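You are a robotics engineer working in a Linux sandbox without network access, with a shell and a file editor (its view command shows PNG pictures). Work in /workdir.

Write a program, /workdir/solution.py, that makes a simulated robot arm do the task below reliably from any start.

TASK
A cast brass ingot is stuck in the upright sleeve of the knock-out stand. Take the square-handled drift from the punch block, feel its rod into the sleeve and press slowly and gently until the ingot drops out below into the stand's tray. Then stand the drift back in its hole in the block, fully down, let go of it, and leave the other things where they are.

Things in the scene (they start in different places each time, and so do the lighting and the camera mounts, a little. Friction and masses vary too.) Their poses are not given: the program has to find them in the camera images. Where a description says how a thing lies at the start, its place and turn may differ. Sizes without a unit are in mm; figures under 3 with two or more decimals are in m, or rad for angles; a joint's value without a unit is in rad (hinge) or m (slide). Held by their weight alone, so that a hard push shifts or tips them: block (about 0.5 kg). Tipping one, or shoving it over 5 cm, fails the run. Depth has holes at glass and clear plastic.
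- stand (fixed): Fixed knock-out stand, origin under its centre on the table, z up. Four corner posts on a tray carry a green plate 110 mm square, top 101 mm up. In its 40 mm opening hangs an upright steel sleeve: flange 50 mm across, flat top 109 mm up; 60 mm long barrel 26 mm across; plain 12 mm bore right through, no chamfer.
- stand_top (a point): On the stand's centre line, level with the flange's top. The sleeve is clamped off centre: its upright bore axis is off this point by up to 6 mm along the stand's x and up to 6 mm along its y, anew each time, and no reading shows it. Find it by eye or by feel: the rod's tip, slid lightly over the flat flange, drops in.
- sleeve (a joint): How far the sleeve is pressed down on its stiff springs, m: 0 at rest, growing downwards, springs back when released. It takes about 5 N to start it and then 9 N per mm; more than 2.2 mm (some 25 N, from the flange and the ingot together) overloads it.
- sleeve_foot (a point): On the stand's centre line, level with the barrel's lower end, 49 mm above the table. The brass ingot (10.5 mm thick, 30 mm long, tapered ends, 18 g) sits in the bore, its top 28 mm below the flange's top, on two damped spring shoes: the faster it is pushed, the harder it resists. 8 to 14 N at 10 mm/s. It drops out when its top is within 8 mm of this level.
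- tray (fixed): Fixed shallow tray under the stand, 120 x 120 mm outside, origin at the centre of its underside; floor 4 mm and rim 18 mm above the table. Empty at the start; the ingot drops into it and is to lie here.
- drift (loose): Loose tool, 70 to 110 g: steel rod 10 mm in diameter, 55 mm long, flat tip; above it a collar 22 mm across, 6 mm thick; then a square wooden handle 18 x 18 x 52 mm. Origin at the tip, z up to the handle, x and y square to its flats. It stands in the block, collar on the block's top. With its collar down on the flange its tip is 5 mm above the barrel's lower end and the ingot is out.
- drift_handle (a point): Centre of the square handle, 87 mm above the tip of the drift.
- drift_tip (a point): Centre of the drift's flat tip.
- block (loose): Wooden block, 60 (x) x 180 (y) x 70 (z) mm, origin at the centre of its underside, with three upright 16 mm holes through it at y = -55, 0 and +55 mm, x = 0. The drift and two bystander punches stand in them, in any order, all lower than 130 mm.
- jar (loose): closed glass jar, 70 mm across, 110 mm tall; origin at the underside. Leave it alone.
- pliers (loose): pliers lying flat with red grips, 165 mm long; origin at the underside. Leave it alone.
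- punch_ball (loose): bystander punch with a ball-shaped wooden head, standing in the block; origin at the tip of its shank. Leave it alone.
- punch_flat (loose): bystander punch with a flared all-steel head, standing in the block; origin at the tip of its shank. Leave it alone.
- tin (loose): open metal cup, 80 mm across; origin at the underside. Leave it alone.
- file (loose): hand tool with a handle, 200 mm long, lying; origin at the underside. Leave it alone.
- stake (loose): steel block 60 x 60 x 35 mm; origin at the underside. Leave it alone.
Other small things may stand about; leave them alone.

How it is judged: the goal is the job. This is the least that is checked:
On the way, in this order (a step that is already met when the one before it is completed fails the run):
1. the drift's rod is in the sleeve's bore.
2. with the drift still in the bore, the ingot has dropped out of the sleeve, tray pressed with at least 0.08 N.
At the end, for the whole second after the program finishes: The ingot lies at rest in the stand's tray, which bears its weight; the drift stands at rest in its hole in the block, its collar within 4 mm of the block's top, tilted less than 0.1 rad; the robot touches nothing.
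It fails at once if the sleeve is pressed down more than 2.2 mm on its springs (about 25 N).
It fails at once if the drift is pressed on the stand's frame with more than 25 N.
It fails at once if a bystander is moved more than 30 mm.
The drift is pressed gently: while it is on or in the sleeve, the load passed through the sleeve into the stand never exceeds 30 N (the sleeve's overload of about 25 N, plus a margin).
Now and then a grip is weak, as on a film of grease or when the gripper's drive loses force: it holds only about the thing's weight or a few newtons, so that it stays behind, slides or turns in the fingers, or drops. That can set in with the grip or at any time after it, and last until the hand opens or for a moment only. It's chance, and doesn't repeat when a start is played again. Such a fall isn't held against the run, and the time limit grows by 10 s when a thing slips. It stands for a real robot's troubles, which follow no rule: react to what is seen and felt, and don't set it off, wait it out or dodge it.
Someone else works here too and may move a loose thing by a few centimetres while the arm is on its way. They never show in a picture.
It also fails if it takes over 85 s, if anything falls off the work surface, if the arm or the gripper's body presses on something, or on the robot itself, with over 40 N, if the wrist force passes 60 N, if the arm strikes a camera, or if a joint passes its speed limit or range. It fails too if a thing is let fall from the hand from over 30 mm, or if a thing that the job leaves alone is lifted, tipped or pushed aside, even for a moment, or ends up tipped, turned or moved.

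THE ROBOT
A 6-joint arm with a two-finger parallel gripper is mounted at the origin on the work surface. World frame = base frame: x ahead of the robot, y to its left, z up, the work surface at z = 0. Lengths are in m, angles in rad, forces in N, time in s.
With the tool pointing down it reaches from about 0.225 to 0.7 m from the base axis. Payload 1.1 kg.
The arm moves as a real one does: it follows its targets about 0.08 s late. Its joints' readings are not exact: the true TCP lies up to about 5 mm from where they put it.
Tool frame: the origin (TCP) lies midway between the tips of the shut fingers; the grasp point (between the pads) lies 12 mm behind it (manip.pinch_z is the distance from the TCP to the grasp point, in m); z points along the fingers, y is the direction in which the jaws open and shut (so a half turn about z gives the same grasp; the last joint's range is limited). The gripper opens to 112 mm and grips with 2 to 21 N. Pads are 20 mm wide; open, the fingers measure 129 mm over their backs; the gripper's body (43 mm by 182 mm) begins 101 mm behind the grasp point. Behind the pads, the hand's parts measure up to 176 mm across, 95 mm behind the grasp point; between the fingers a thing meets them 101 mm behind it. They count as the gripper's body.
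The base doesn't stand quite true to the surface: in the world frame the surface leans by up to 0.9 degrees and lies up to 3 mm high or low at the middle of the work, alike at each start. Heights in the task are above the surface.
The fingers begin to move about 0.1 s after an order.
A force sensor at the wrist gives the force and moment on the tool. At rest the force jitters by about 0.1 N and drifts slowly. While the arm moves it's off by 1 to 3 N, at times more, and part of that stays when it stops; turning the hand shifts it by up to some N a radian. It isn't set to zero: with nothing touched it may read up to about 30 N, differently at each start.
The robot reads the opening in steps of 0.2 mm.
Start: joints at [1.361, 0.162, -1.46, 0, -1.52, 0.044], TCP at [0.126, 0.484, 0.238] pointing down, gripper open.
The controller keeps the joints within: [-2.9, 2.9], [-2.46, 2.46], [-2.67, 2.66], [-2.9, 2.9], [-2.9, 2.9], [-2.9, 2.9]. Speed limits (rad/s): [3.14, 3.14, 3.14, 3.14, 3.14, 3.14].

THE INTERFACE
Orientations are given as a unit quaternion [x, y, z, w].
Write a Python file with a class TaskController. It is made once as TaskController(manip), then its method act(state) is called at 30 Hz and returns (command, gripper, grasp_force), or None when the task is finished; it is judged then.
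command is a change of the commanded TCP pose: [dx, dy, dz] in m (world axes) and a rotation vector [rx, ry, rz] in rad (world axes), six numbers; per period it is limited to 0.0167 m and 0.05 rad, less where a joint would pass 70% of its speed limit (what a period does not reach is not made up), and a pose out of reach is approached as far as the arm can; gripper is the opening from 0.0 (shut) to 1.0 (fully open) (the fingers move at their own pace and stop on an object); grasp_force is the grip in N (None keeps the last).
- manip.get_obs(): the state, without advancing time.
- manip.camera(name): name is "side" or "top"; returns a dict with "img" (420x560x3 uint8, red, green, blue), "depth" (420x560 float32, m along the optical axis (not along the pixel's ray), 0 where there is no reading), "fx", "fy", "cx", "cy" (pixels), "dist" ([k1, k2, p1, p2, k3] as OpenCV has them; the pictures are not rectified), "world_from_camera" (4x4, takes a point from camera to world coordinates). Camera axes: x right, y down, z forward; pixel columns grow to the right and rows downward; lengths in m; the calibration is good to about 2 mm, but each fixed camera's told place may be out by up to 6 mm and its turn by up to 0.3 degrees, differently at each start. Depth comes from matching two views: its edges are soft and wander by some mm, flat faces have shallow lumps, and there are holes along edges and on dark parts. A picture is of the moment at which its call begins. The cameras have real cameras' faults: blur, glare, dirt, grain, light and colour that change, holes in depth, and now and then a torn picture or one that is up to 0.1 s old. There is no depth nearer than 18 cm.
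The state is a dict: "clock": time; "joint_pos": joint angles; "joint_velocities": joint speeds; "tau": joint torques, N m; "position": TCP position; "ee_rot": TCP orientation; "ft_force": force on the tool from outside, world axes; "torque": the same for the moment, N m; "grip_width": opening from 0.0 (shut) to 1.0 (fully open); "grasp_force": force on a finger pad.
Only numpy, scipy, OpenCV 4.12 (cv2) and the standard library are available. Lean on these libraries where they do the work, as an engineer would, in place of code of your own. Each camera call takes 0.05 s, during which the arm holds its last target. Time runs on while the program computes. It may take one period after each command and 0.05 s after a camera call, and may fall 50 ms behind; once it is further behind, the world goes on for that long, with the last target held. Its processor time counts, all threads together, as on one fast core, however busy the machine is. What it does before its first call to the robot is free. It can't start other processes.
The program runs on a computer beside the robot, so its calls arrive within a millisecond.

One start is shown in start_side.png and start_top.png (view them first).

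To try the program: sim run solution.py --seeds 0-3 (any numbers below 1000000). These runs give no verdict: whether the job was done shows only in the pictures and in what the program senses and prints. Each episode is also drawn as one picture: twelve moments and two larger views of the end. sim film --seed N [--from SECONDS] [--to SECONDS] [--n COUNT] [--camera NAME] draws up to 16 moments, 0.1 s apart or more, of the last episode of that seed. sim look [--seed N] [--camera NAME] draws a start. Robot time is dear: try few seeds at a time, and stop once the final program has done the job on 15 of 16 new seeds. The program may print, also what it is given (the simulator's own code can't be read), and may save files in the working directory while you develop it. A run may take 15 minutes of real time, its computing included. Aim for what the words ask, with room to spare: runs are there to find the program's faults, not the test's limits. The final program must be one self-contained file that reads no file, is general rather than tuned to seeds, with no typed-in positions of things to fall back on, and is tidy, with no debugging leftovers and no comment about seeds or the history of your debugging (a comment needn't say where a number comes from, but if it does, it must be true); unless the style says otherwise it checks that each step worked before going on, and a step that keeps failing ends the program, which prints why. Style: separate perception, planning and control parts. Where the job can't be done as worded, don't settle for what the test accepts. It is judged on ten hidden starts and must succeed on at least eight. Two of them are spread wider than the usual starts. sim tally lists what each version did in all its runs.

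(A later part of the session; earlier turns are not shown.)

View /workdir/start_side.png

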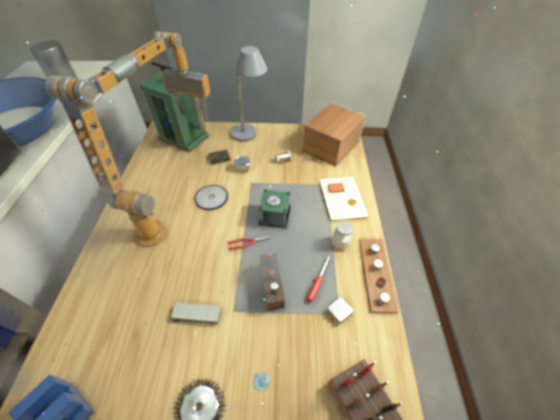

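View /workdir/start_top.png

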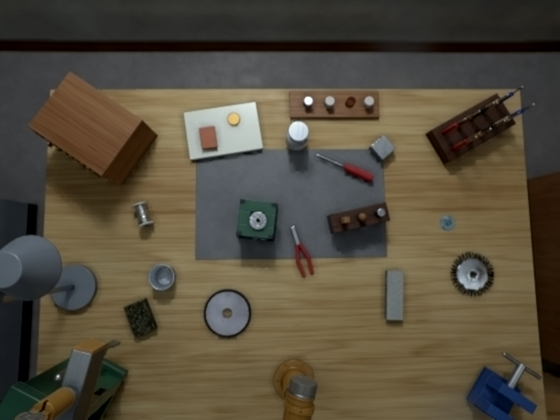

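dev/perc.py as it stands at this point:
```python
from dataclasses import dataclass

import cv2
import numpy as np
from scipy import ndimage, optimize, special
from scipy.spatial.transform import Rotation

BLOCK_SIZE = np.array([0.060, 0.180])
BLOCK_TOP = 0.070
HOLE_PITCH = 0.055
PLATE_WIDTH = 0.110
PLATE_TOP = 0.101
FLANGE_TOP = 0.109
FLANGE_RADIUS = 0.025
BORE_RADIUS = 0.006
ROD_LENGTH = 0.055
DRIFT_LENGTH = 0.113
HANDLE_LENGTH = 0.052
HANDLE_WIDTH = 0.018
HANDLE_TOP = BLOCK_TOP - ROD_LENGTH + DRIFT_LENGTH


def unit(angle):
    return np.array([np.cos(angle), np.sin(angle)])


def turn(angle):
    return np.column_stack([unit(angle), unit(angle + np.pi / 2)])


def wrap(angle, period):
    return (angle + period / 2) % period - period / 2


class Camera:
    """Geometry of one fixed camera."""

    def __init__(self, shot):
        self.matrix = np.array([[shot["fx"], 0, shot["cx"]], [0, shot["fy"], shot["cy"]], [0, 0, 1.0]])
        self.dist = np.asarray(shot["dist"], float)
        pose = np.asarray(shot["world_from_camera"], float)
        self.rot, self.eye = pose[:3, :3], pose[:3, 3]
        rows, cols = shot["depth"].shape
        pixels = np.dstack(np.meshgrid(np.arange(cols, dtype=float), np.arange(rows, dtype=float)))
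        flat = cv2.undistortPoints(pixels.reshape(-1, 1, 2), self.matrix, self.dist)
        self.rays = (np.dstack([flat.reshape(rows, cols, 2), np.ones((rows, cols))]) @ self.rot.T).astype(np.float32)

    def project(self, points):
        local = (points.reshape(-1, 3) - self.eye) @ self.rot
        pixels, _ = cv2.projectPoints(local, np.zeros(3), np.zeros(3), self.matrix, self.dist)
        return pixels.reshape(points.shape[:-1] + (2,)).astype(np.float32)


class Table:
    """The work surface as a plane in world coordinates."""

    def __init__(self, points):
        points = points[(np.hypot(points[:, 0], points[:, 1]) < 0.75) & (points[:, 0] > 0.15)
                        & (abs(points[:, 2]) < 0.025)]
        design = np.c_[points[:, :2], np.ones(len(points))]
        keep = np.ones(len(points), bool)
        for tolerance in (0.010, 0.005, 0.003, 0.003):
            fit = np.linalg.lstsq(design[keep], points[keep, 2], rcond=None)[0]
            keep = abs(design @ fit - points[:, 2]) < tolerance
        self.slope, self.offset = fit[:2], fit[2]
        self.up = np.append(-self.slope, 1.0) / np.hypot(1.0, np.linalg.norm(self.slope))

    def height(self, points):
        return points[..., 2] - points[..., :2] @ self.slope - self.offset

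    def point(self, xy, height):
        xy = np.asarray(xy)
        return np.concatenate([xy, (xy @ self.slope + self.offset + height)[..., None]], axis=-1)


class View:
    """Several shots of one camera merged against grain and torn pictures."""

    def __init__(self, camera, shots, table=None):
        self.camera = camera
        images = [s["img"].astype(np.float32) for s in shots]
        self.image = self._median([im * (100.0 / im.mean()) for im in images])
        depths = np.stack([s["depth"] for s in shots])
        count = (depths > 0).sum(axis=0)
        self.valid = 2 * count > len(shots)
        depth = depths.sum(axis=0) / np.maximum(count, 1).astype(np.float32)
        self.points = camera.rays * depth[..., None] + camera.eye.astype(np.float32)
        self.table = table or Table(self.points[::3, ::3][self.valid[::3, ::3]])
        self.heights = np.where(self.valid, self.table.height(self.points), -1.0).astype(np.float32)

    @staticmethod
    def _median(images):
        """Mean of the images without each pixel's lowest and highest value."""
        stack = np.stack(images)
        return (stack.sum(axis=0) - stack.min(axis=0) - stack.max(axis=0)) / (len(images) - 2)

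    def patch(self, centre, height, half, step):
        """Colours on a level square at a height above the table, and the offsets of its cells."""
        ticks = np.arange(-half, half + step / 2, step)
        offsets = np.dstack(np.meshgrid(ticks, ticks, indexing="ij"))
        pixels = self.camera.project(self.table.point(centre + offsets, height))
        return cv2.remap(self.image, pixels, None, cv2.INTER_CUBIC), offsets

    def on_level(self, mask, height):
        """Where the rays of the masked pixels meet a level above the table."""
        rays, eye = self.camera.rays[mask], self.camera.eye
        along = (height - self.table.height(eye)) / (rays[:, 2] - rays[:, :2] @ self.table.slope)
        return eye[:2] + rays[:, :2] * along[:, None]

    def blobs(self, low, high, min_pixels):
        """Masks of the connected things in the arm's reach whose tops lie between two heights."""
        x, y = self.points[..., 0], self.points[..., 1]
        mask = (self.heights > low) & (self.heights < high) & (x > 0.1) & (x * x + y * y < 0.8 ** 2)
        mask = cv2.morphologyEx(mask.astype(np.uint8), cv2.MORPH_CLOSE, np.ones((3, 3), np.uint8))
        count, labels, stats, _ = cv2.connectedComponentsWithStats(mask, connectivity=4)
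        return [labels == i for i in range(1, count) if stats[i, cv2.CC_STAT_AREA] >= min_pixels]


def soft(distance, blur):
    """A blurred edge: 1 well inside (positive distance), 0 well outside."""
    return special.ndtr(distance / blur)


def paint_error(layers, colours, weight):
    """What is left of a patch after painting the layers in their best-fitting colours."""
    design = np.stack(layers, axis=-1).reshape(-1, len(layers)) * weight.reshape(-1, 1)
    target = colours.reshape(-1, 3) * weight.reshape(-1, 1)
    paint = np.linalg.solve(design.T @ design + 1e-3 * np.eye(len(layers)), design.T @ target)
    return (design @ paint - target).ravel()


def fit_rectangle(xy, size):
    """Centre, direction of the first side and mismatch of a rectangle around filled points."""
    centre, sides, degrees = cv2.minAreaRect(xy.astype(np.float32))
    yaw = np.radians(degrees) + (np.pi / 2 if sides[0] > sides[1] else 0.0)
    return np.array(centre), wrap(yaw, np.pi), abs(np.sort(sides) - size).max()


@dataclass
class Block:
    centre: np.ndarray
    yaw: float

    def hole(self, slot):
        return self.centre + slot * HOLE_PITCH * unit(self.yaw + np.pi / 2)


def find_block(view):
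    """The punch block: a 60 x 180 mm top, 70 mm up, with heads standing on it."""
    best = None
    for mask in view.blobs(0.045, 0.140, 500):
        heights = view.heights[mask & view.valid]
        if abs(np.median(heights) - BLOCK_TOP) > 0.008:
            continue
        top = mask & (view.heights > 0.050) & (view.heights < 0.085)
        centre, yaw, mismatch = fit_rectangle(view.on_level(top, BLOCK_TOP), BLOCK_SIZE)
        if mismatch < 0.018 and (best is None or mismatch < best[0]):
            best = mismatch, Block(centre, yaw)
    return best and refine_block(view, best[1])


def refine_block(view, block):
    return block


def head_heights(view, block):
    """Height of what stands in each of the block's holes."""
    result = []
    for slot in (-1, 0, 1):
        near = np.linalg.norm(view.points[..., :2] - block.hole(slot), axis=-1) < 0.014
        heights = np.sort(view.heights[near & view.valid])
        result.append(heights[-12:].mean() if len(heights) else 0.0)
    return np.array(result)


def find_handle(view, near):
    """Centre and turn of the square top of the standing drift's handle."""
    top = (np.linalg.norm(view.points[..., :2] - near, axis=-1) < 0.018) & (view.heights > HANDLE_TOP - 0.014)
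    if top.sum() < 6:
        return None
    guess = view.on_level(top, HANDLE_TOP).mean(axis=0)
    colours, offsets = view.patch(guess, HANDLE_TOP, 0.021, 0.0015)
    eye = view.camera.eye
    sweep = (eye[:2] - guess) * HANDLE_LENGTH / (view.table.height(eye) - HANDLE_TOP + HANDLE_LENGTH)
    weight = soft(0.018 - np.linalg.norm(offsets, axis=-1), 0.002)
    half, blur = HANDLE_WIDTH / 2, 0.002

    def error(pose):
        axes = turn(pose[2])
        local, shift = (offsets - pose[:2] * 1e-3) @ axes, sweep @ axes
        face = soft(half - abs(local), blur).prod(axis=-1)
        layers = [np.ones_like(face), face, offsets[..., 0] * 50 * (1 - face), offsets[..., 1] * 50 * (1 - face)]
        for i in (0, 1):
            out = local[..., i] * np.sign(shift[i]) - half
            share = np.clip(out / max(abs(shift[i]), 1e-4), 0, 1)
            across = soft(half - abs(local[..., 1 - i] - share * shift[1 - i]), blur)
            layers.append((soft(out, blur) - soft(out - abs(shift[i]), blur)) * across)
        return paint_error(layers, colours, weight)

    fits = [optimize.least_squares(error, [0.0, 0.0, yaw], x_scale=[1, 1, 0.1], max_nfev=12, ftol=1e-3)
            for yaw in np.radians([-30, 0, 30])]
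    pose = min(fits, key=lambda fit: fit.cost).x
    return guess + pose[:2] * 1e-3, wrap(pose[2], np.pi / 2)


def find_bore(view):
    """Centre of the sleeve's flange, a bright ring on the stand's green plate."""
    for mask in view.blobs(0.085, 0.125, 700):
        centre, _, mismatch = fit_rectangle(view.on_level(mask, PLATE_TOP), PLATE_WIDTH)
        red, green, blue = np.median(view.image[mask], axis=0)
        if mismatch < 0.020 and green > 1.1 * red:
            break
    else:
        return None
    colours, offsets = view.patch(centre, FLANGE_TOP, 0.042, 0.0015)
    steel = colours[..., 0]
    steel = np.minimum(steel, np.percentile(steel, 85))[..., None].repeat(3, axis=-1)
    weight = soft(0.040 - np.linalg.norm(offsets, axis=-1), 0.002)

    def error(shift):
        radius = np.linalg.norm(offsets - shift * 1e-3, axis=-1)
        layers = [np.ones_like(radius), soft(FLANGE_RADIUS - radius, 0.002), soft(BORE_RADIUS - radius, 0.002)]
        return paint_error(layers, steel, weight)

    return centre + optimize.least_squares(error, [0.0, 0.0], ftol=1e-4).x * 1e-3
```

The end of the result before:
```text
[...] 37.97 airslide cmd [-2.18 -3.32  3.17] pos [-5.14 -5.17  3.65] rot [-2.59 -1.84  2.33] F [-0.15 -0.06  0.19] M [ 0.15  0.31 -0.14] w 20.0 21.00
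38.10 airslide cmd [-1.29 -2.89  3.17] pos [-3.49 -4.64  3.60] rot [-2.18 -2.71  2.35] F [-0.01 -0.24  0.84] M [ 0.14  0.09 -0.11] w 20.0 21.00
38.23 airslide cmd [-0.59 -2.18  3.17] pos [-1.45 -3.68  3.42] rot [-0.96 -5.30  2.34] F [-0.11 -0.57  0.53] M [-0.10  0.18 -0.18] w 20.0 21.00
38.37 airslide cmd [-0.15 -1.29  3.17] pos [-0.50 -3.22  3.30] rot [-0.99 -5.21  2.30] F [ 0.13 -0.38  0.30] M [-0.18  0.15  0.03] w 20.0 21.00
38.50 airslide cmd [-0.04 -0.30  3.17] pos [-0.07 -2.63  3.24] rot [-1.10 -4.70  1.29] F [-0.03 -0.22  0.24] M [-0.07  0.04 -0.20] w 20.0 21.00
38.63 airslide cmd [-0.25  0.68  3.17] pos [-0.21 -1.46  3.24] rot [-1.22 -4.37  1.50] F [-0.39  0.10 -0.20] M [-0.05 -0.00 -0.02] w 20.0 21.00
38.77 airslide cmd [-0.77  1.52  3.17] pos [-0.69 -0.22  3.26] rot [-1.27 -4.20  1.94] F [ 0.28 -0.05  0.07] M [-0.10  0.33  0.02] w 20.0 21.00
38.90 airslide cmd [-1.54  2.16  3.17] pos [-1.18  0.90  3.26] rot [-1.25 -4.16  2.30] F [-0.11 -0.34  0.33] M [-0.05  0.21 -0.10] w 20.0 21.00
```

```bash
cd /workdir; cat > dev/v5.py <<'E'
import sys,pickle,time; sys.path.insert(0,'dev')
from perc import *
log,p=pickle.load(open('data/exp_524.pkl','rb'))
ct=Camera(p['start']['top'][0]); cs=Camera(p['start']['side'][0])
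vt=View(ct,p['start']['top']); b=find_block(vt); r=View(cs,p['start']['side'])
print(b, r.table.slope,r.table.offset, vt.table.slope, vt.table.offset)
ims=[]
for n in p:
    v=View(cs,p[n]['side'],r.table)
    h=cv2.applyColorMap(np.clip((v.heights+.02)/.2*255,0,255).astype('u1'),cv2.COLORMAP_TURBO); h[~v.valid]=255
    d=cv2.applyColorMap(np.clip((v.heights-r.heights+.03)/.06*255,0,255).astype('u1'),cv2.COLORMAP_TURBO); d[~(v.valid&r.valid)]=255
    ims.append(cv2.resize(np.vstack([h[170:280,250:320],d[170:280,250:320]]),None,fx=4,fy=4,interpolation=0))
cv2.imwrite('pics/z.png',np.hstack(ims))
v=View(ct,p['stand']['top'],vt.table); b2=find_block(v); print(b2,head_heights(v,b2))
E
python3 dev/v5.py
```

View /workdir/pics/z.png

```text
Block(centre=array([ 0.53652775, -0.03430355]), yaw=np.float64(0.11551629340262504)) [0.00262711 0.01229106] -0.0004621955824211254 [0.00753572 0.01058826] -0.00015501750464604787
Block(centre=array([ 0.53625035, -0.03413999]), yaw=np.float64(0.12113817652951187)) [0.11119802 0.06724968 0.1003674 ]
```

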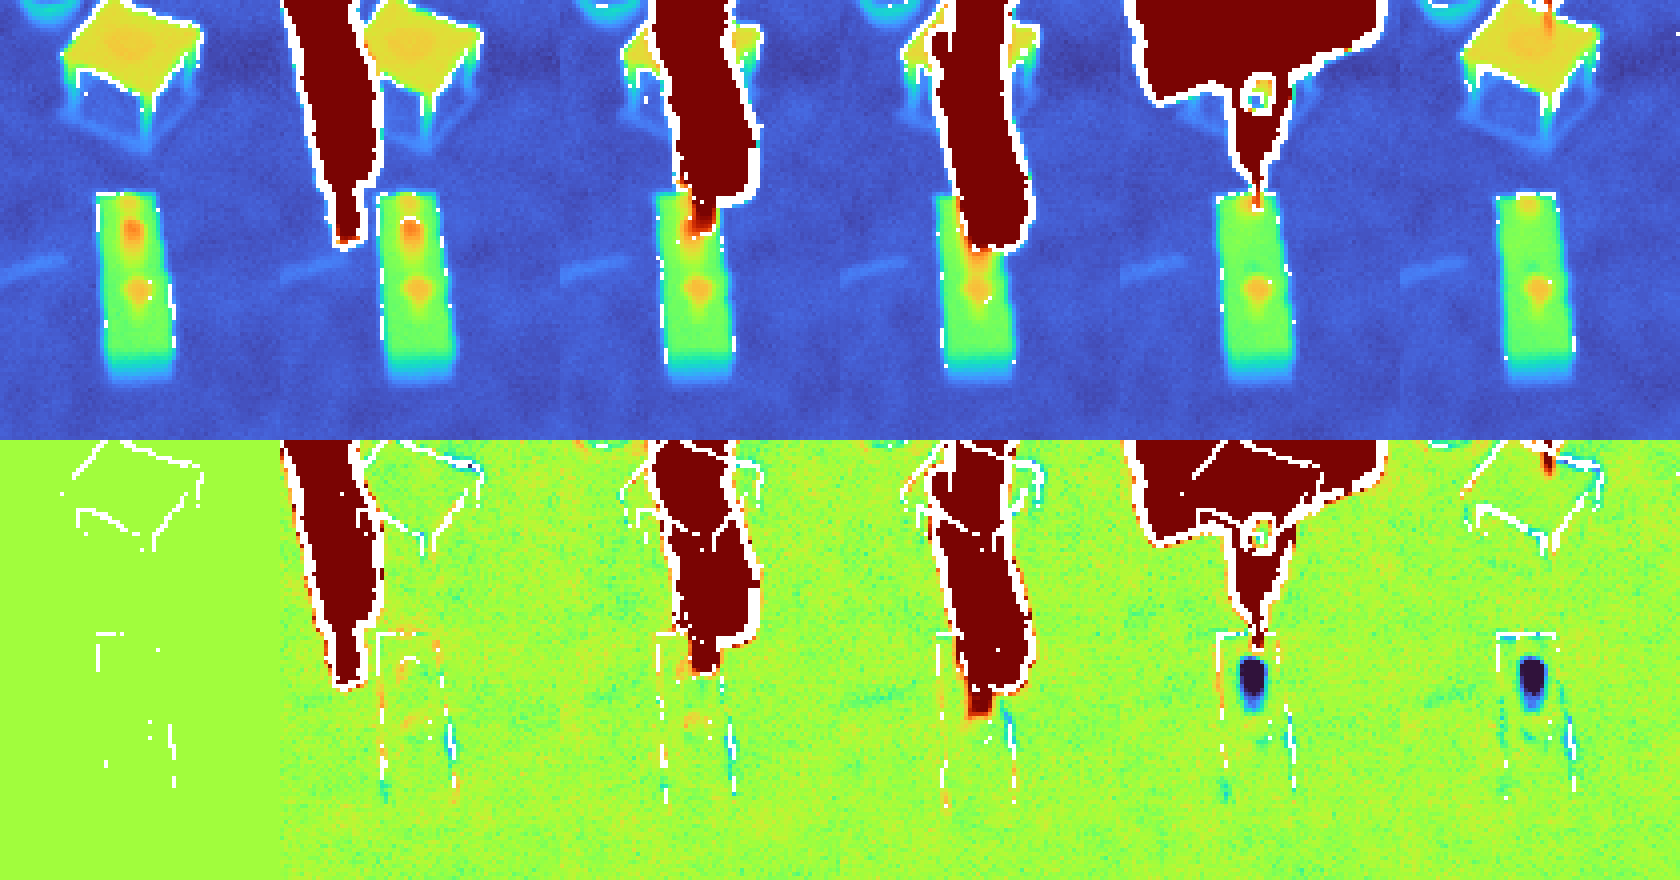

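```bash
cd /workdir; python3 - <<'E'
s=open('dev/perc.py').read()
head='''"""Knock a brass ingot out of a sleeve with a drift, then stand the drift back in its block.

Perception turns camera pictures into places, Planning turns places into hand poses and paths,
Control moves the arm and feels for contact, and the Job puts the steps in order and checks them.
Whatever takes time is a generator that yields once per control period.
"""
'''
s=head+s
s=s.replace("import ndimage, optimize","import optimize")
s=s.replace("ROD_LENGTH = 0.055\n","INGOT_DEPTH = 0.028\nROD_LENGTH = 0.055\nCOLLAR_TOP = 0.061\n")
s=s.replace("+ DRIFT_LENGTH\n",'''+ DRIFT_LENGTH

PERIOD = 1 / 30
MAX_OPENING = 0.112
GRIP_FORCE = 21.0
Z = np.array([0.0, 0.0, 1.0])


class StepFailed(Exception):
    """A step did not have the effect it should have."""


class DriftLost(Exception):
    """The fingers have closed on nothing while they should hold the drift."""
''')
s=s.replace("class Camera:","# ---------------------------------------------------------------- Perception\n\nclass Camera:")
s=s.replace("self._median(","self._trimmed_mean(").replace("def _median","def _trimmed_mean")
s=s.replace("return best and refine_block(view, best[1])\n\n\ndef refine_block(view, block):\n    return block\n","return best and best[1]\n")
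s+='''

def find_hole(view, near):
    """Centre of the dark mouth of an empty hole in the block, or the given place if none shows there."""
    colours, offsets = view.patch(near, BLOCK_TOP, 0.018, 0.0015)
    weight = soft(0.016 - np.linalg.norm(offsets, axis=-1), 0.002)

    def error(shift):
        mouth = soft(0.007 - np.linalg.norm(offsets - shift * 1e-3, axis=-1), 0.002)
        return paint_error([np.ones_like(mouth), mouth, offsets[..., 0] * 50, offsets[..., 1] * 50], colours, weight)

    shift = optimize.least_squares(error, [0.0, 0.0], ftol=1e-4).x * 1e-3
    return near + shift if np.linalg.norm(shift) < 0.004 else near


def block_has_moved(before, after, block):
    """Compares two side views at the block's outline, where neither the hand nor the heads come in."""
    local = (before.points[..., :2] - block.centre) @ turn(block.yaw)
    near = (abs(local) < BLOCK_SIZE / 2 + 0.070).all(axis=-1) & before.valid & after.valid
    low = np.maximum(before.heights, after.heights) < BLOCK_TOP + 0.008
    changed = (near & low & (abs(before.heights - after.heights) > 0.018)).astype(np.uint8)
    count = cv2.morphologyEx(changed, cv2.MORPH_OPEN, np.ones((2, 2), np.uint8)).sum()
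    note("changed", count)
    return count > 30


class Eyes:
    """Takes merged views; each camera keeps the table plane of its own first view."""

    def __init__(self, manip):
        self.manip = manip
        self.cameras, self.tables = {}, {}

    def look(self, name, shots=3):
        pictures = [self.manip.camera(name) for _ in range(shots)]
        if name not in self.cameras:
            self.cameras[name] = Camera(pictures[0])
        view = View(self.cameras[name], pictures, self.tables.get(name))
        self.tables[name] = view.table
        return view


# ------------------------------------------------------------------ Planning

def bearing(point):
    return np.arctan2(point[1], point[0])


def ease(u):
    return u ** 3 * (10 - 15 * u + 6 * u * u)


class Layout:
    """Turns places seen by the top camera into poses in the arm's own readings."""

    def __init__(self, table):
        self.table = table
        self.up = table.up
        self.shift = np.zeros(3)

    def point(self, xy, height):
        """A point seen at a height above the table."""
        return self.table.point(xy, height) + self.shift

    def height(self, point):
        return self.table.height(point - self.shift)

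    def at_height(self, point, height):
        """The point on the same upright line at another height."""
        return point + self.up * (height - self.height(point))

    def pointing_down(self, yaw):
        x = np.append(unit(yaw), 0.0)
        x -= self.up * (x @ self.up)
        x /= np.linalg.norm(x)
        return Rotation.from_matrix(np.column_stack([x, np.cross(x, self.up), -self.up]))


def grip_yaw(handle_yaw, block, present_yaw, places):
    """Hand yaw on the flats that face across the block, with the last joint in range at all places."""
    across = block.yaw + np.pi / 2 + wrap(handle_yaw - block.yaw, np.pi / 2)
    options = [across + k * np.pi for k in range(-2, 3)]
    usable = [yaw for yaw in options if all(abs(bearing(p) - yaw) < 2.5 for p in places)]
    return min(usable, key=lambda yaw: abs(yaw - present_yaw))


def viewpoint(block, other):
    """A place for the hand, towards the other thing, from which it does not hide the block."""
    side = np.sign(bearing(other) - bearing(block))
    return 0.40 * unit(bearing(block) + 0.7 * side)


def swing_path(start, end):
    """Path that swings about the base and so never cuts in close to it."""
    a, b = ([np.hypot(*p[:2]), bearing(p), p[2]] for p in (start, end))

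    def point(u):
        radius, angle, z = np.add(a, np.subtract(b, a) * u)
        return np.append(radius * unit(angle), z)

    return point


def spiral(reach, pitch, speed):
    """Sideways offsets, one per period, that wind out to a radius and in again."""
    angle, radius = 0.0, pitch / 2
    for outward in (1, -1):
        while pitch / 2 <= radius <= reach:
            step = min(speed / radius, 4.5) * PERIOD
            angle += step
            radius += outward * pitch * step / (2 * np.pi)
            yield np.append(radius * unit(angle), 0.0)
        radius = reach


def middle_from_touches(first, second):
    """Each touch is (hand place, distance to the handle's middle); only one side suits both."""
    pairs = [(first[0] + i * first[1], second[0] + j * second[1]) for i in (-1, 1) for j in (-1, 1)]
    a, b = min(pairs, key=lambda pair: abs(pair[0] - pair[1]))
    note("touches", np.round([first[1] * 1e3, second[1] * 1e3, (a - first[0]) * 1e3, (b - a) * 1e3], 1))
    return (a + b) / 2


# ------------------------------------------------------------------- Control

class Arm:
    """Keeps the commanded pose and offers free, guarded and force-led moves."""

    def __init__(self, state):
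        self.target = np.array(state["position"], float)
        self.target_rot = Rotation.from_quat(state["ee_rot"])
        self.sent, self.sent_rot = self.target.copy(), self.target_rot
        self.opening, self.grip = MAX_OPENING, GRIP_FORCE
        self.holding = False
        self.forces, self.track = [], []
        self.zero = np.array(state["ft_force"], float)

    def sense(self, state):
        self.clock = state["clock"]
        self.position = np.array(state["position"], float)
        self.rot = Rotation.from_quat(state["ee_rot"])
        self.width = state["grip_width"] * MAX_OPENING
        self.pad_force = state["grasp_force"]
        self.forces = self.forces[-5:] + [np.array(state["ft_force"], float)]
        self.track = self.track[-14:] + [self.position]

    def command(self):
        change = np.r_[self.target - self.sent, (self.target_rot * self.sent_rot.inv()).as_rotvec()]
        self.sent, self.sent_rot = self.target.copy(), self.target_rot
        return change, float(np.clip(self.opening / MAX_OPENING, 0, 1)), self.grip

    @property
    def force(self):
        return np.mean(self.forces[-2:], axis=0) - self.zero

    @property
    def yaw(self):
        return bearing(self.target_rot.apply([1, 0, 0]))

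    def sunk(self, periods):
        """How far the hand has gone down in the last periods."""
        return self.track[-periods - 1][2] - self.position[2]

    def tick(self):
        yield
        if self.holding and self.width < HANDLE_WIDTH - 0.004:
            self.holding = False
            raise DriftLost()

    def wait(self, seconds):
        for _ in range(round(seconds / PERIOD)):
            yield from self.tick()

    def tare(self):
        """Come to rest and take the force reading as zero."""
        yield from self.wait(0.35)
        self.zero = np.mean(self.forces, axis=0)

    def move(self, goal, rot=None, speed=0.25, swing=False, limit=20.0):
        """Smooth move of the target; a bump above the force limit stops it."""
        start, start_rot = self.target.copy(), self.target_rot
        path = swing_path(start, goal) if swing else lambda u: start + (goal - start) * u
        length = np.linalg.norm(np.diff([path(u) for u in np.linspace(0, 1, 9)], axis=0), axis=1).sum()
        spin = np.zeros(3) if rot is None else (rot * start_rot.inv()).as_rotvec()
        swung = np.linalg.norm(spin - Z * (bearing(goal) - bearing(start)))
        seconds = max(1.875 * max(length / speed, np.linalg.norm(spin) / 1.4, swung / 1.9), 2.2 * np.sqrt(length), 0.25)
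        steps = int(np.ceil(seconds / PERIOD))
        for i in range(1, steps + 1):
            u = ease(i / steps)
            self.target, self.target_rot = path(u), Rotation.from_rotvec(spin * u) * start_rot
            yield from self.tick()
            if abs(self.force[2]) > limit:
                self.target = self.position.copy()
                raise StepFailed(f"bumped into something with {self.force[2]:.0f} N")

    def place(self, goal, rot=None, **options):
        """Move, then take up what joint friction has left of the way."""
        yield from self.move(goal, rot, **options)
        yield from self.wait(0.25)
        for _ in range(20):
            error = goal - self.position
            if np.linalg.norm(error[:2]) < 0.0005:
                break
            self.target = self.target + 0.15 * error * [1, 1, 0]
            yield from self.tick()

    def descend(self, down, distance, speed, limit):
        """Go straight down until the force passes the limit; True if something was met."""
        for _ in range(int(max(distance, 0.0) / (speed * PERIOD))):
            self.target = self.target + down * speed * PERIOD
            yield from self.tick()
            if self.force[2] > limit:
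                self.target[2] = self.position[2]
                return True
        return False

    def lean(self, down, force, speed):
        """One period of sinking at up to a speed, slowing to a stop as the force is reached."""
        self.target = self.target + down * speed * np.clip(1 - self.force[2] / force, -2, 1) * PERIOD
        yield from self.tick()

    def stalled(self, force):
        return self.force[2] > force and self.sunk(9) < 0.0002

    def open_to(self, opening):
        self.holding = False
        self.opening = opening
        for _ in range(45):
            if abs(self.width - opening) < 0.0015:
                return
            yield from self.tick()
        raise StepFailed("the fingers do not open")

    def close(self):
        """Close softly, then with full force; returns the width held."""
        self.grip, self.opening = 4.0, self.width
        while self.pad_force < 2.0 and self.opening > 0:
            self.opening -= 0.04 * PERIOD
            yield from self.tick()
        self.grip, self.opening = GRIP_FORCE, 0.0
        yield from self.wait(0.3)
        return self.width

    def close_to_touch(self):
        """Close until one pad meets something and back off; returns the opening and hand place then."""
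        self.grip = 2.0
        while self.opening > HANDLE_WIDTH - 0.008:
            width, place = self.width, self.position
            self.opening -= 0.022 * PERIOD
            yield from self.tick()
            if self.pad_force > 0.015:
                self.opening = width + 0.010
                return (width + self.width) / 2, place
        raise StepFailed("no handle between the fingers")


# ----------------------------------------------------------------------- Job

FINGER_GAP = 0.006                       # from the collar up to the finger tips
TIP_REACH = COLLAR_TOP + FINGER_GAP      # from the TCP down to the drift's tip
TRAVEL_HEIGHT = 0.155 + TIP_REACH
FEEL_HEIGHT = HANDLE_TOP - 0.011         # finger tips on the handle, above the other punches' heads
FEEL_OPENING = 0.052
NEAR_OPENING = 0.034
SLIDE_FORCE = 3.0
PRESS_FORCE = 16.0
TRIES = 4


def note(*a):
    print("%.1f" % NOW[0], *a)


NOW = [0.0]


class Job:
    """The steps of the task, each with its check and its remedy."""

    def __init__(self, arm, eyes):
        self.arm, self.eyes = arm, eyes
        self.ingot_out = False

    def run(self):
        self.survey()
        yield from self.fetch_drift()
        yield from self.knock_out()
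        yield from self.put_back()

    # Looking

    def survey(self):
        for _ in range(TRIES):
            view = self.eyes.look("top", 4)
            self.layout = Layout(view.table)
            self.bore = find_bore(view)
            if self.bore is not None:
                return
        raise StepFailed("the stand is not to be seen")

    def see_block(self):
        """Find the block from above, moving the hand out of the way if need be."""
        for attempt in range(TRIES):
            self.side_view = self.eyes.look("side")
            view = self.eyes.look("top", 4)
            block = find_block(view)
            if block:
                self.block = block
                return view
            if attempt == 0 and hasattr(self, "block"):
                yield from self.stand_aside()
        raise StepFailed("the block is not to be seen")

    def block_is_where_seen(self):
        return not block_has_moved(self.side_view, self.eyes.look("side"), self.block)

    def rise(self):
        yield from self.arm.move(self.layout.at_height(self.arm.target, TRAVEL_HEIGHT), speed=0.2)

    def stand_aside(self):
        if self.layout.height(self.arm.target) < TRAVEL_HEIGHT - 0.01:
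            yield from self.rise()
        goal = self.layout.point(viewpoint(self.block.centre, self.bore), TRAVEL_HEIGHT)
        yield from self.arm.move(goal, speed=0.45, swing=True)
        yield from self.arm.wait(0.2)

    # Taking the drift

    def fetch_drift(self):
        for _ in range(TRIES):
            try:
                yield from self.reach_for_handle()
                seat = yield from self.feel_handle()
                yield from self.grip(seat)
                yield from self.lift_out(seat)
                return
            except StepFailed as problem:
                print("taking the drift:", problem)
                yield from self.arm.open_to(NEAR_OPENING + 0.010)
                yield from self.stand_aside()
        raise StepFailed("the drift could not be taken from the block")

    def reach_for_handle(self):
        arm, layout = self.arm, self.layout
        view = yield from self.see_block()
        heights = head_heights(view, self.block)
        self.slot = int(np.argmax(heights)) - 1
        handle = find_handle(view, self.block.hole(self.slot))
        if handle is None:
            raise StepFailed("no drift is seen in the block")
        self.handle, handle_yaw = handle
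        note("block", self.block, heights.round(3), self.handle, handle_yaw, "bore", self.bore)
        self.yaw = grip_yaw(handle_yaw, self.block, arm.yaw, [self.handle, self.bore])
        arm.opening = FEEL_OPENING
        yield from arm.move(layout.point(self.handle, HANDLE_TOP + 0.045), layout.pointing_down(self.yaw),
                            speed=0.48, swing=True)
        yield from arm.move(layout.point(self.handle, HANDLE_TOP + 0.012))
        if not self.block_is_where_seen():
            raise StepFailed("the block has been moved")

    def feel_middle(self):
        """The handle's middle along the jaws, from two light touches a little apart."""
        arm = self.arm
        axis = arm.target_rot.apply([0, 1, 0])
        touches = []
        for step in (0.0, 0.003):
            if step:
                yield from arm.wait(0.1)
                yield from arm.move(arm.target + step * axis)
                yield from arm.wait(0.15)
            width, place = yield from arm.close_to_touch()
            touches.append((place @ axis, max(width - HANDLE_WIDTH, 0.0) / 2))
        return axis, middle_from_touches(*touches)

    def feel_handle(self):
        """Feel where the handle and the block's top are; returns the point under the collar's centre."""
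        arm, layout = self.arm, self.layout

        def correct(axis, middle):
            layout.shift += axis * (middle - layout.point(self.handle, HANDLE_TOP) @ axis)

        def on_axis(height):
            return layout.at_height(layout.point(self.handle, HANDLE_TOP), height)

        yield from arm.tare()
        if (yield from arm.descend(-layout.up, 0.032, 0.035, 3.5)):
            raise StepFailed("a finger landed on something")
        yield from arm.wait(0.2)
        correct(*(yield from self.feel_middle()))

        arm.opening = NEAR_OPENING + 0.004
        yield from arm.move(on_axis(BLOCK_TOP + 0.016), speed=0.08, limit=6.0)
        if not (yield from arm.descend(-layout.up, 0.032, 0.015, 2.5)):
            raise StepFailed("the block's top was not felt")
        layout.shift[2] += layout.height(arm.position) - BLOCK_TOP

        arm.opening = FEEL_OPENING
        yield from arm.move(on_axis(FEEL_HEIGHT))
        quarter = np.copysign(np.pi / 2, bearing(self.handle) - self.yaw)
        yield from arm.move(on_axis(FEEL_HEIGHT), layout.pointing_down(self.yaw + quarter))
        arm.opening = FEEL_OPENING - 0.004
        yield from arm.wait(0.2)
        correct(*(yield from self.feel_middle()))
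        note("shift", (layout.shift * 1e3).round(1))

        arm.opening = NEAR_OPENING + 0.004
        yield from arm.move(on_axis(FEEL_HEIGHT))
        yield from arm.move(on_axis(FEEL_HEIGHT), layout.pointing_down(self.yaw))
        return on_axis(BLOCK_TOP)

    def grip(self, seat):
        """Grip the handle of the drift whose collar rests at the seat, and test the hold by leaning on it."""
        arm, up = self.arm, self.layout.up
        for _ in range(TRIES):
            yield from arm.open_to(NEAR_OPENING)
            yield from arm.place(seat + up * (TIP_REACH - ROD_LENGTH), speed=0.1, limit=8.0)
            yield from arm.tare()
            width = yield from arm.close()
            if not HANDLE_WIDTH - 0.002 < width < HANDLE_WIDTH + 0.006:
                raise StepFailed(f"the fingers closed on {width * 1e3:.0f} mm, which is not the handle")
            arm.holding = True
            start, target = arm.position, arm.target.copy()
            for _ in range(40):
                yield from arm.lean(-up, 12.0, 0.008)
                slid = start[2] - arm.position[2]
                if arm.force[2] > 6.0 or slid > 0.002:
                    break
            arm.target = target
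            note("grip %.1f slid %.1f F %.1f" % (width * 1e3, slid * 1e3, arm.force[2]))
            if slid <= 0.002:
                self.tip_in_hand = arm.rot.inv().apply(seat - up * ROD_LENGTH - arm.position) * [1, 0, 1]
                note("tip in hand", (self.tip_in_hand * 1e3).round(1))
                return
            print("the grip is weak; gripping again")
        raise StepFailed("the handle keeps sliding in the fingers")

    def lift_out(self, seat):
        """Draw the drift out of a hole; if it stays behind, take it again."""
        for _ in range(TRIES):
            try:
                yield from self.arm.move(self.layout.at_height(self.arm.target, self.layout.height(seat) + TIP_REACH + 0.015),
                                         speed=0.1, limit=12.0)
                yield from self.rise()
                return
            except DriftLost:
                print("the drift stayed behind; taking it again")
                yield from self.grip(seat)
        raise StepFailed("the drift keeps staying behind")

    # Putting the rod into a hole

    @property
    def tip(self):
        return self.arm.position + self.arm.rot.apply(self.tip_in_hand)

    def hand_for_tip(self, tip):
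        return tip - self.arm.target_rot.apply(self.tip_in_hand)

    def depth(self, mouth):
        return (mouth - self.tip) @ self.layout.up

    def carry_to(self, mouth):
        goal = self.layout.at_height(self.hand_for_tip(mouth), TRAVEL_HEIGHT)
        yield from self.arm.move(goal, speed=0.4, swing=True)

    def feel_into(self, mouth, reach, pitch, speed):
        """Set the tip down at a hole's mouth and slide it about lightly until it sinks in."""
        arm, up = self.arm, self.layout.up
        yield from arm.move(self.hand_for_tip(mouth + up * 0.040))
        yield from arm.tare()
        if not (yield from arm.descend(-up, 0.034, 0.035, 3.5)):
            yield from arm.place(self.hand_for_tip(mouth + up * 0.006))
            yield from arm.tare()
        centre, offsets = arm.target.copy(), spiral(reach, pitch, speed)
        level, sliding = None, False
        deadline = arm.clock + 32.0
        while self.depth(mouth) < FINGER_GAP + 0.005:
            if not sliding:
                yield from arm.lean(-up, SLIDE_FORCE + 1.0, 0.007)
                if arm.force[2] > SLIDE_FORCE / 2 and arm.sunk(4) < 0.0002:
                    level, sliding = arm.position[2], True
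                    note("contact", ((self.tip - mouth) * 1e3).round(1))
            elif arm.position[2] < level - 0.0005:
                arm.target[:2], sliding = arm.position[:2], False
                note("drop", ((self.tip - mouth) * 1e3).round(1))
            else:
                offset = next(offsets, None)
                if offset is None:
                    raise StepFailed("the hole was not found")
                arm.target[:2] += np.clip((centre + offset - arm.target)[:2], -0.0006, 0.0006)
                level += 0.05 * (arm.position[2] - level)
                yield from arm.lean(-up, SLIDE_FORCE, 0.003)
            if arm.clock > deadline:
                raise StepFailed("the rod does not go in")
        note("in", ((self.tip - mouth) * 1e3).round(1))

    def knock_out(self):
        arm, layout = self.arm, self.layout
        mouth = layout.point(self.bore, FLANGE_TOP)
        yield from self.carry_to(mouth)
        yield from self.feel_into(mouth, 0.007, 0.001, 0.012)
        yield from arm.descend(-layout.up, INGOT_DEPTH - 0.005 - self.depth(mouth), 0.02, 5.0)
        while not arm.stalled(0.7 * PRESS_FORCE):
            yield from arm.lean(-layout.up, PRESS_FORCE, 0.008)
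        note("pressed", self.depth(mouth))
        arm.target[2] = arm.position[2]
        yield from arm.wait(0.6)
        seat = layout.at_height(self.tip, FLANGE_TOP)
        yield from self.lift_out(seat)

    def put_back(self):
        arm, layout = self.arm, self.layout
        for _ in range(TRIES):
            view = yield from self.see_block()
            hole = find_hole(view, self.block.hole(self.slot))
            note("hole", ((hole - self.handle) * 1e3).round(1), ((self.block.hole(self.slot) - self.handle) * 1e3).round(1))
            mouth = layout.point(hole, BLOCK_TOP)
            yield from self.carry_to(mouth)
            if self.block_is_where_seen():
                break
            yield from self.stand_aside()
        yield from self.feel_into(mouth, 0.009, 0.003, 0.012)
        yield from arm.descend(-layout.up, ROD_LENGTH - 0.006 - self.depth(mouth), 0.03, 4.0)
        while not arm.stalled(2.5):
            yield from arm.lean(-layout.up, 5.0, 0.008)
        note("seated", self.depth(mouth))
        arm.target[2] = arm.position[2]
        yield from arm.open_to(NEAR_OPENING)
        yield from self.stand_aside()
        view = yield from self.see_block()
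        note(head_heights(view, self.block), self.slot)


class TaskController:
    def __init__(self, manip):
        self.arm = Arm(manip.get_obs())
        self.job = Job(self.arm, Eyes(manip))
        self.steps = self.job.run()

    def act(self, state):
        NOW[0] = state["clock"]
        self.arm.sense(state)
        try:
            next(self.steps)
        except StopIteration:
            return None
        except (StepFailed, DriftLost) as problem:
            print("giving up:", repr(problem))
            return None
        return self.arm.command()
'''
open('solution.py','w').write(s)
E
cat > dev/wrap.txt <<'E'


import pickle as _pk
_TC = TaskController
class TaskController(_TC):
    def __init__(s, m):
        s.log=[]; s.pics=[]; s.mm=m
        class M:
            def get_obs(_): return m.get_obs()
            def camera(_, n):
                c=m.camera(n); s.pics.append((s.arm.clock,n,c)); return c
        super().__init__(M())
    def save(s):
        f='data/run_%d_%d.pkl'%tuple(np.round(s.job.bore*1e2)); _pk.dump((s.log,s.pics),open(f,'wb')); print(f)
    def act(s, st):
        try: r=super().act(st)
        except Exception: s.save(); raise
        g=s.steps; names=[]
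        while g is not None and hasattr(g,'gi_code'): names.append(g.gi_code.co_name); g=g.gi_yieldfrom
        names=[n for n in names if n not in('tick','wait')]
        s.log.append(dict(st,tag='.'.join(n[:6] for n in names[-2:]),cmd=s.arm.target.copy(),cq=s.arm.target_rot.as_quat(),w=s.arm.opening))
        if r is None or (st['clock']>83 and not hasattr(s,'sv')): s.sv=1; s.save()
        return r
E
cat > dev/go.sh <<'E'
cd /workdir; cat solution.py dev/wrap.txt $2 > dev/logged.py; sim run dev/logged.py --seeds $1
E
sh dev/go.sh 0-1
```

```text
seed 0: ran (58.65 s, 0.1 s of it while the program computed)
  peaks (forces smoothed over 0.04 s; joint_speed as a share of its limit): {'wrist_N': 10.49, 'joint_speed': 0.44}
  printed:
    0.0 block Block(centre=array([ 0.53637385, -0.0343185 ]), yaw=np.float64(0.11261314820881596)) [0.111 0.125 0.102] [ 0.53850429 -0.0342774 ] 0.2479646353776377 bore [0.52446444 0.23296405]
    3.8 changed 0
    7.7 touches [ 2.2  5.3 -2.2  0. ]
    15.0 touches [3.1 1.2 3.1 1.2]
    15.0 shift [-1.6 -4.9 -1.5]
    20.8 grip 18.0 slid 0.1 F 6.4
    20.8 tip in hand [ 0.7 -0.  67. ]
    28.1 contact [ 1.1  0.5 -0.1]
    33.3 drop [-0.7  4.4 -0.7]
    35.1 in [ -1.2   3.5 -11. ]
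    41.5 pressed 0.05522634192772458
    43.9 hole [0.7 0.4] [-2.1 -0. ]
    45.5 changed 0
    51.2 in [  0.3   0.1 -11.2]
    53.6 seated 0.05495703192918441
    56.9 [0.11099941 0.12411067 0.10163358] 0
    data/run_52_23.pkl
seed 1: ran (67.93 s, 0.08 s of it while the program computed)
  peaks (forces smoothed over 0.04 s; joint_speed as a share of its limit): {'wrist_N': 13.41, 'joint_speed': 0.44}
  printed:
    0.0 block Block(centre=array([0.46793291, 0.30415606]), yaw=np.float64(-0.05268784584807307)) [0.106 0.126 0.111] [0.46821316 0.30334007] 0.11806137324290245 bore [ 0.44634624 -0.0870893 ]
    2.5 changed 0
    6.6 touches [ 7.6  3.5  7.6 -1.2]
    13.2 touches [ 7.9  4.4  7.9 -1. ]
    13.2 shift [ 7.5 -7.4  4. ]
    18.9 grip 18.0 slid 0.1 F 6.2
    18.9 tip in hand [-1.7 -0.  67. ]
    26.4 contact [ 0.2 -0.3  1.1]
    26.5 drop [ 0.2 -0.2  0.5]
    27.7 contact [-0.1 -1.2 -4.8]
    36.1 drop [-0.9 -6.4 -5.6]
    36.2 contact [-0.4 -6.5 -5.6]
    39.1 drop [-0.8 -7.  -5.6]
    40.3 in [ -0.7  -8.7 -11.1]
    49.0 pressed 0.058793059549371626
    51.4 hole [1.7 1.3] [0.5 0.9]
    53.7 changed 0
    59.5 in [  1.    0.9 -11. ]
    62.7 seated 0.061693674321861784
    66.2 [0.10566623 0.12505035 0.11116371] 0
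    data/run_45_-9.pkl
seed 0 drawn, picture: /workdir/pics/film_11_0.png
seed 1 drawn, picture: /workdir/pics/film_11_1.png
2 run
```

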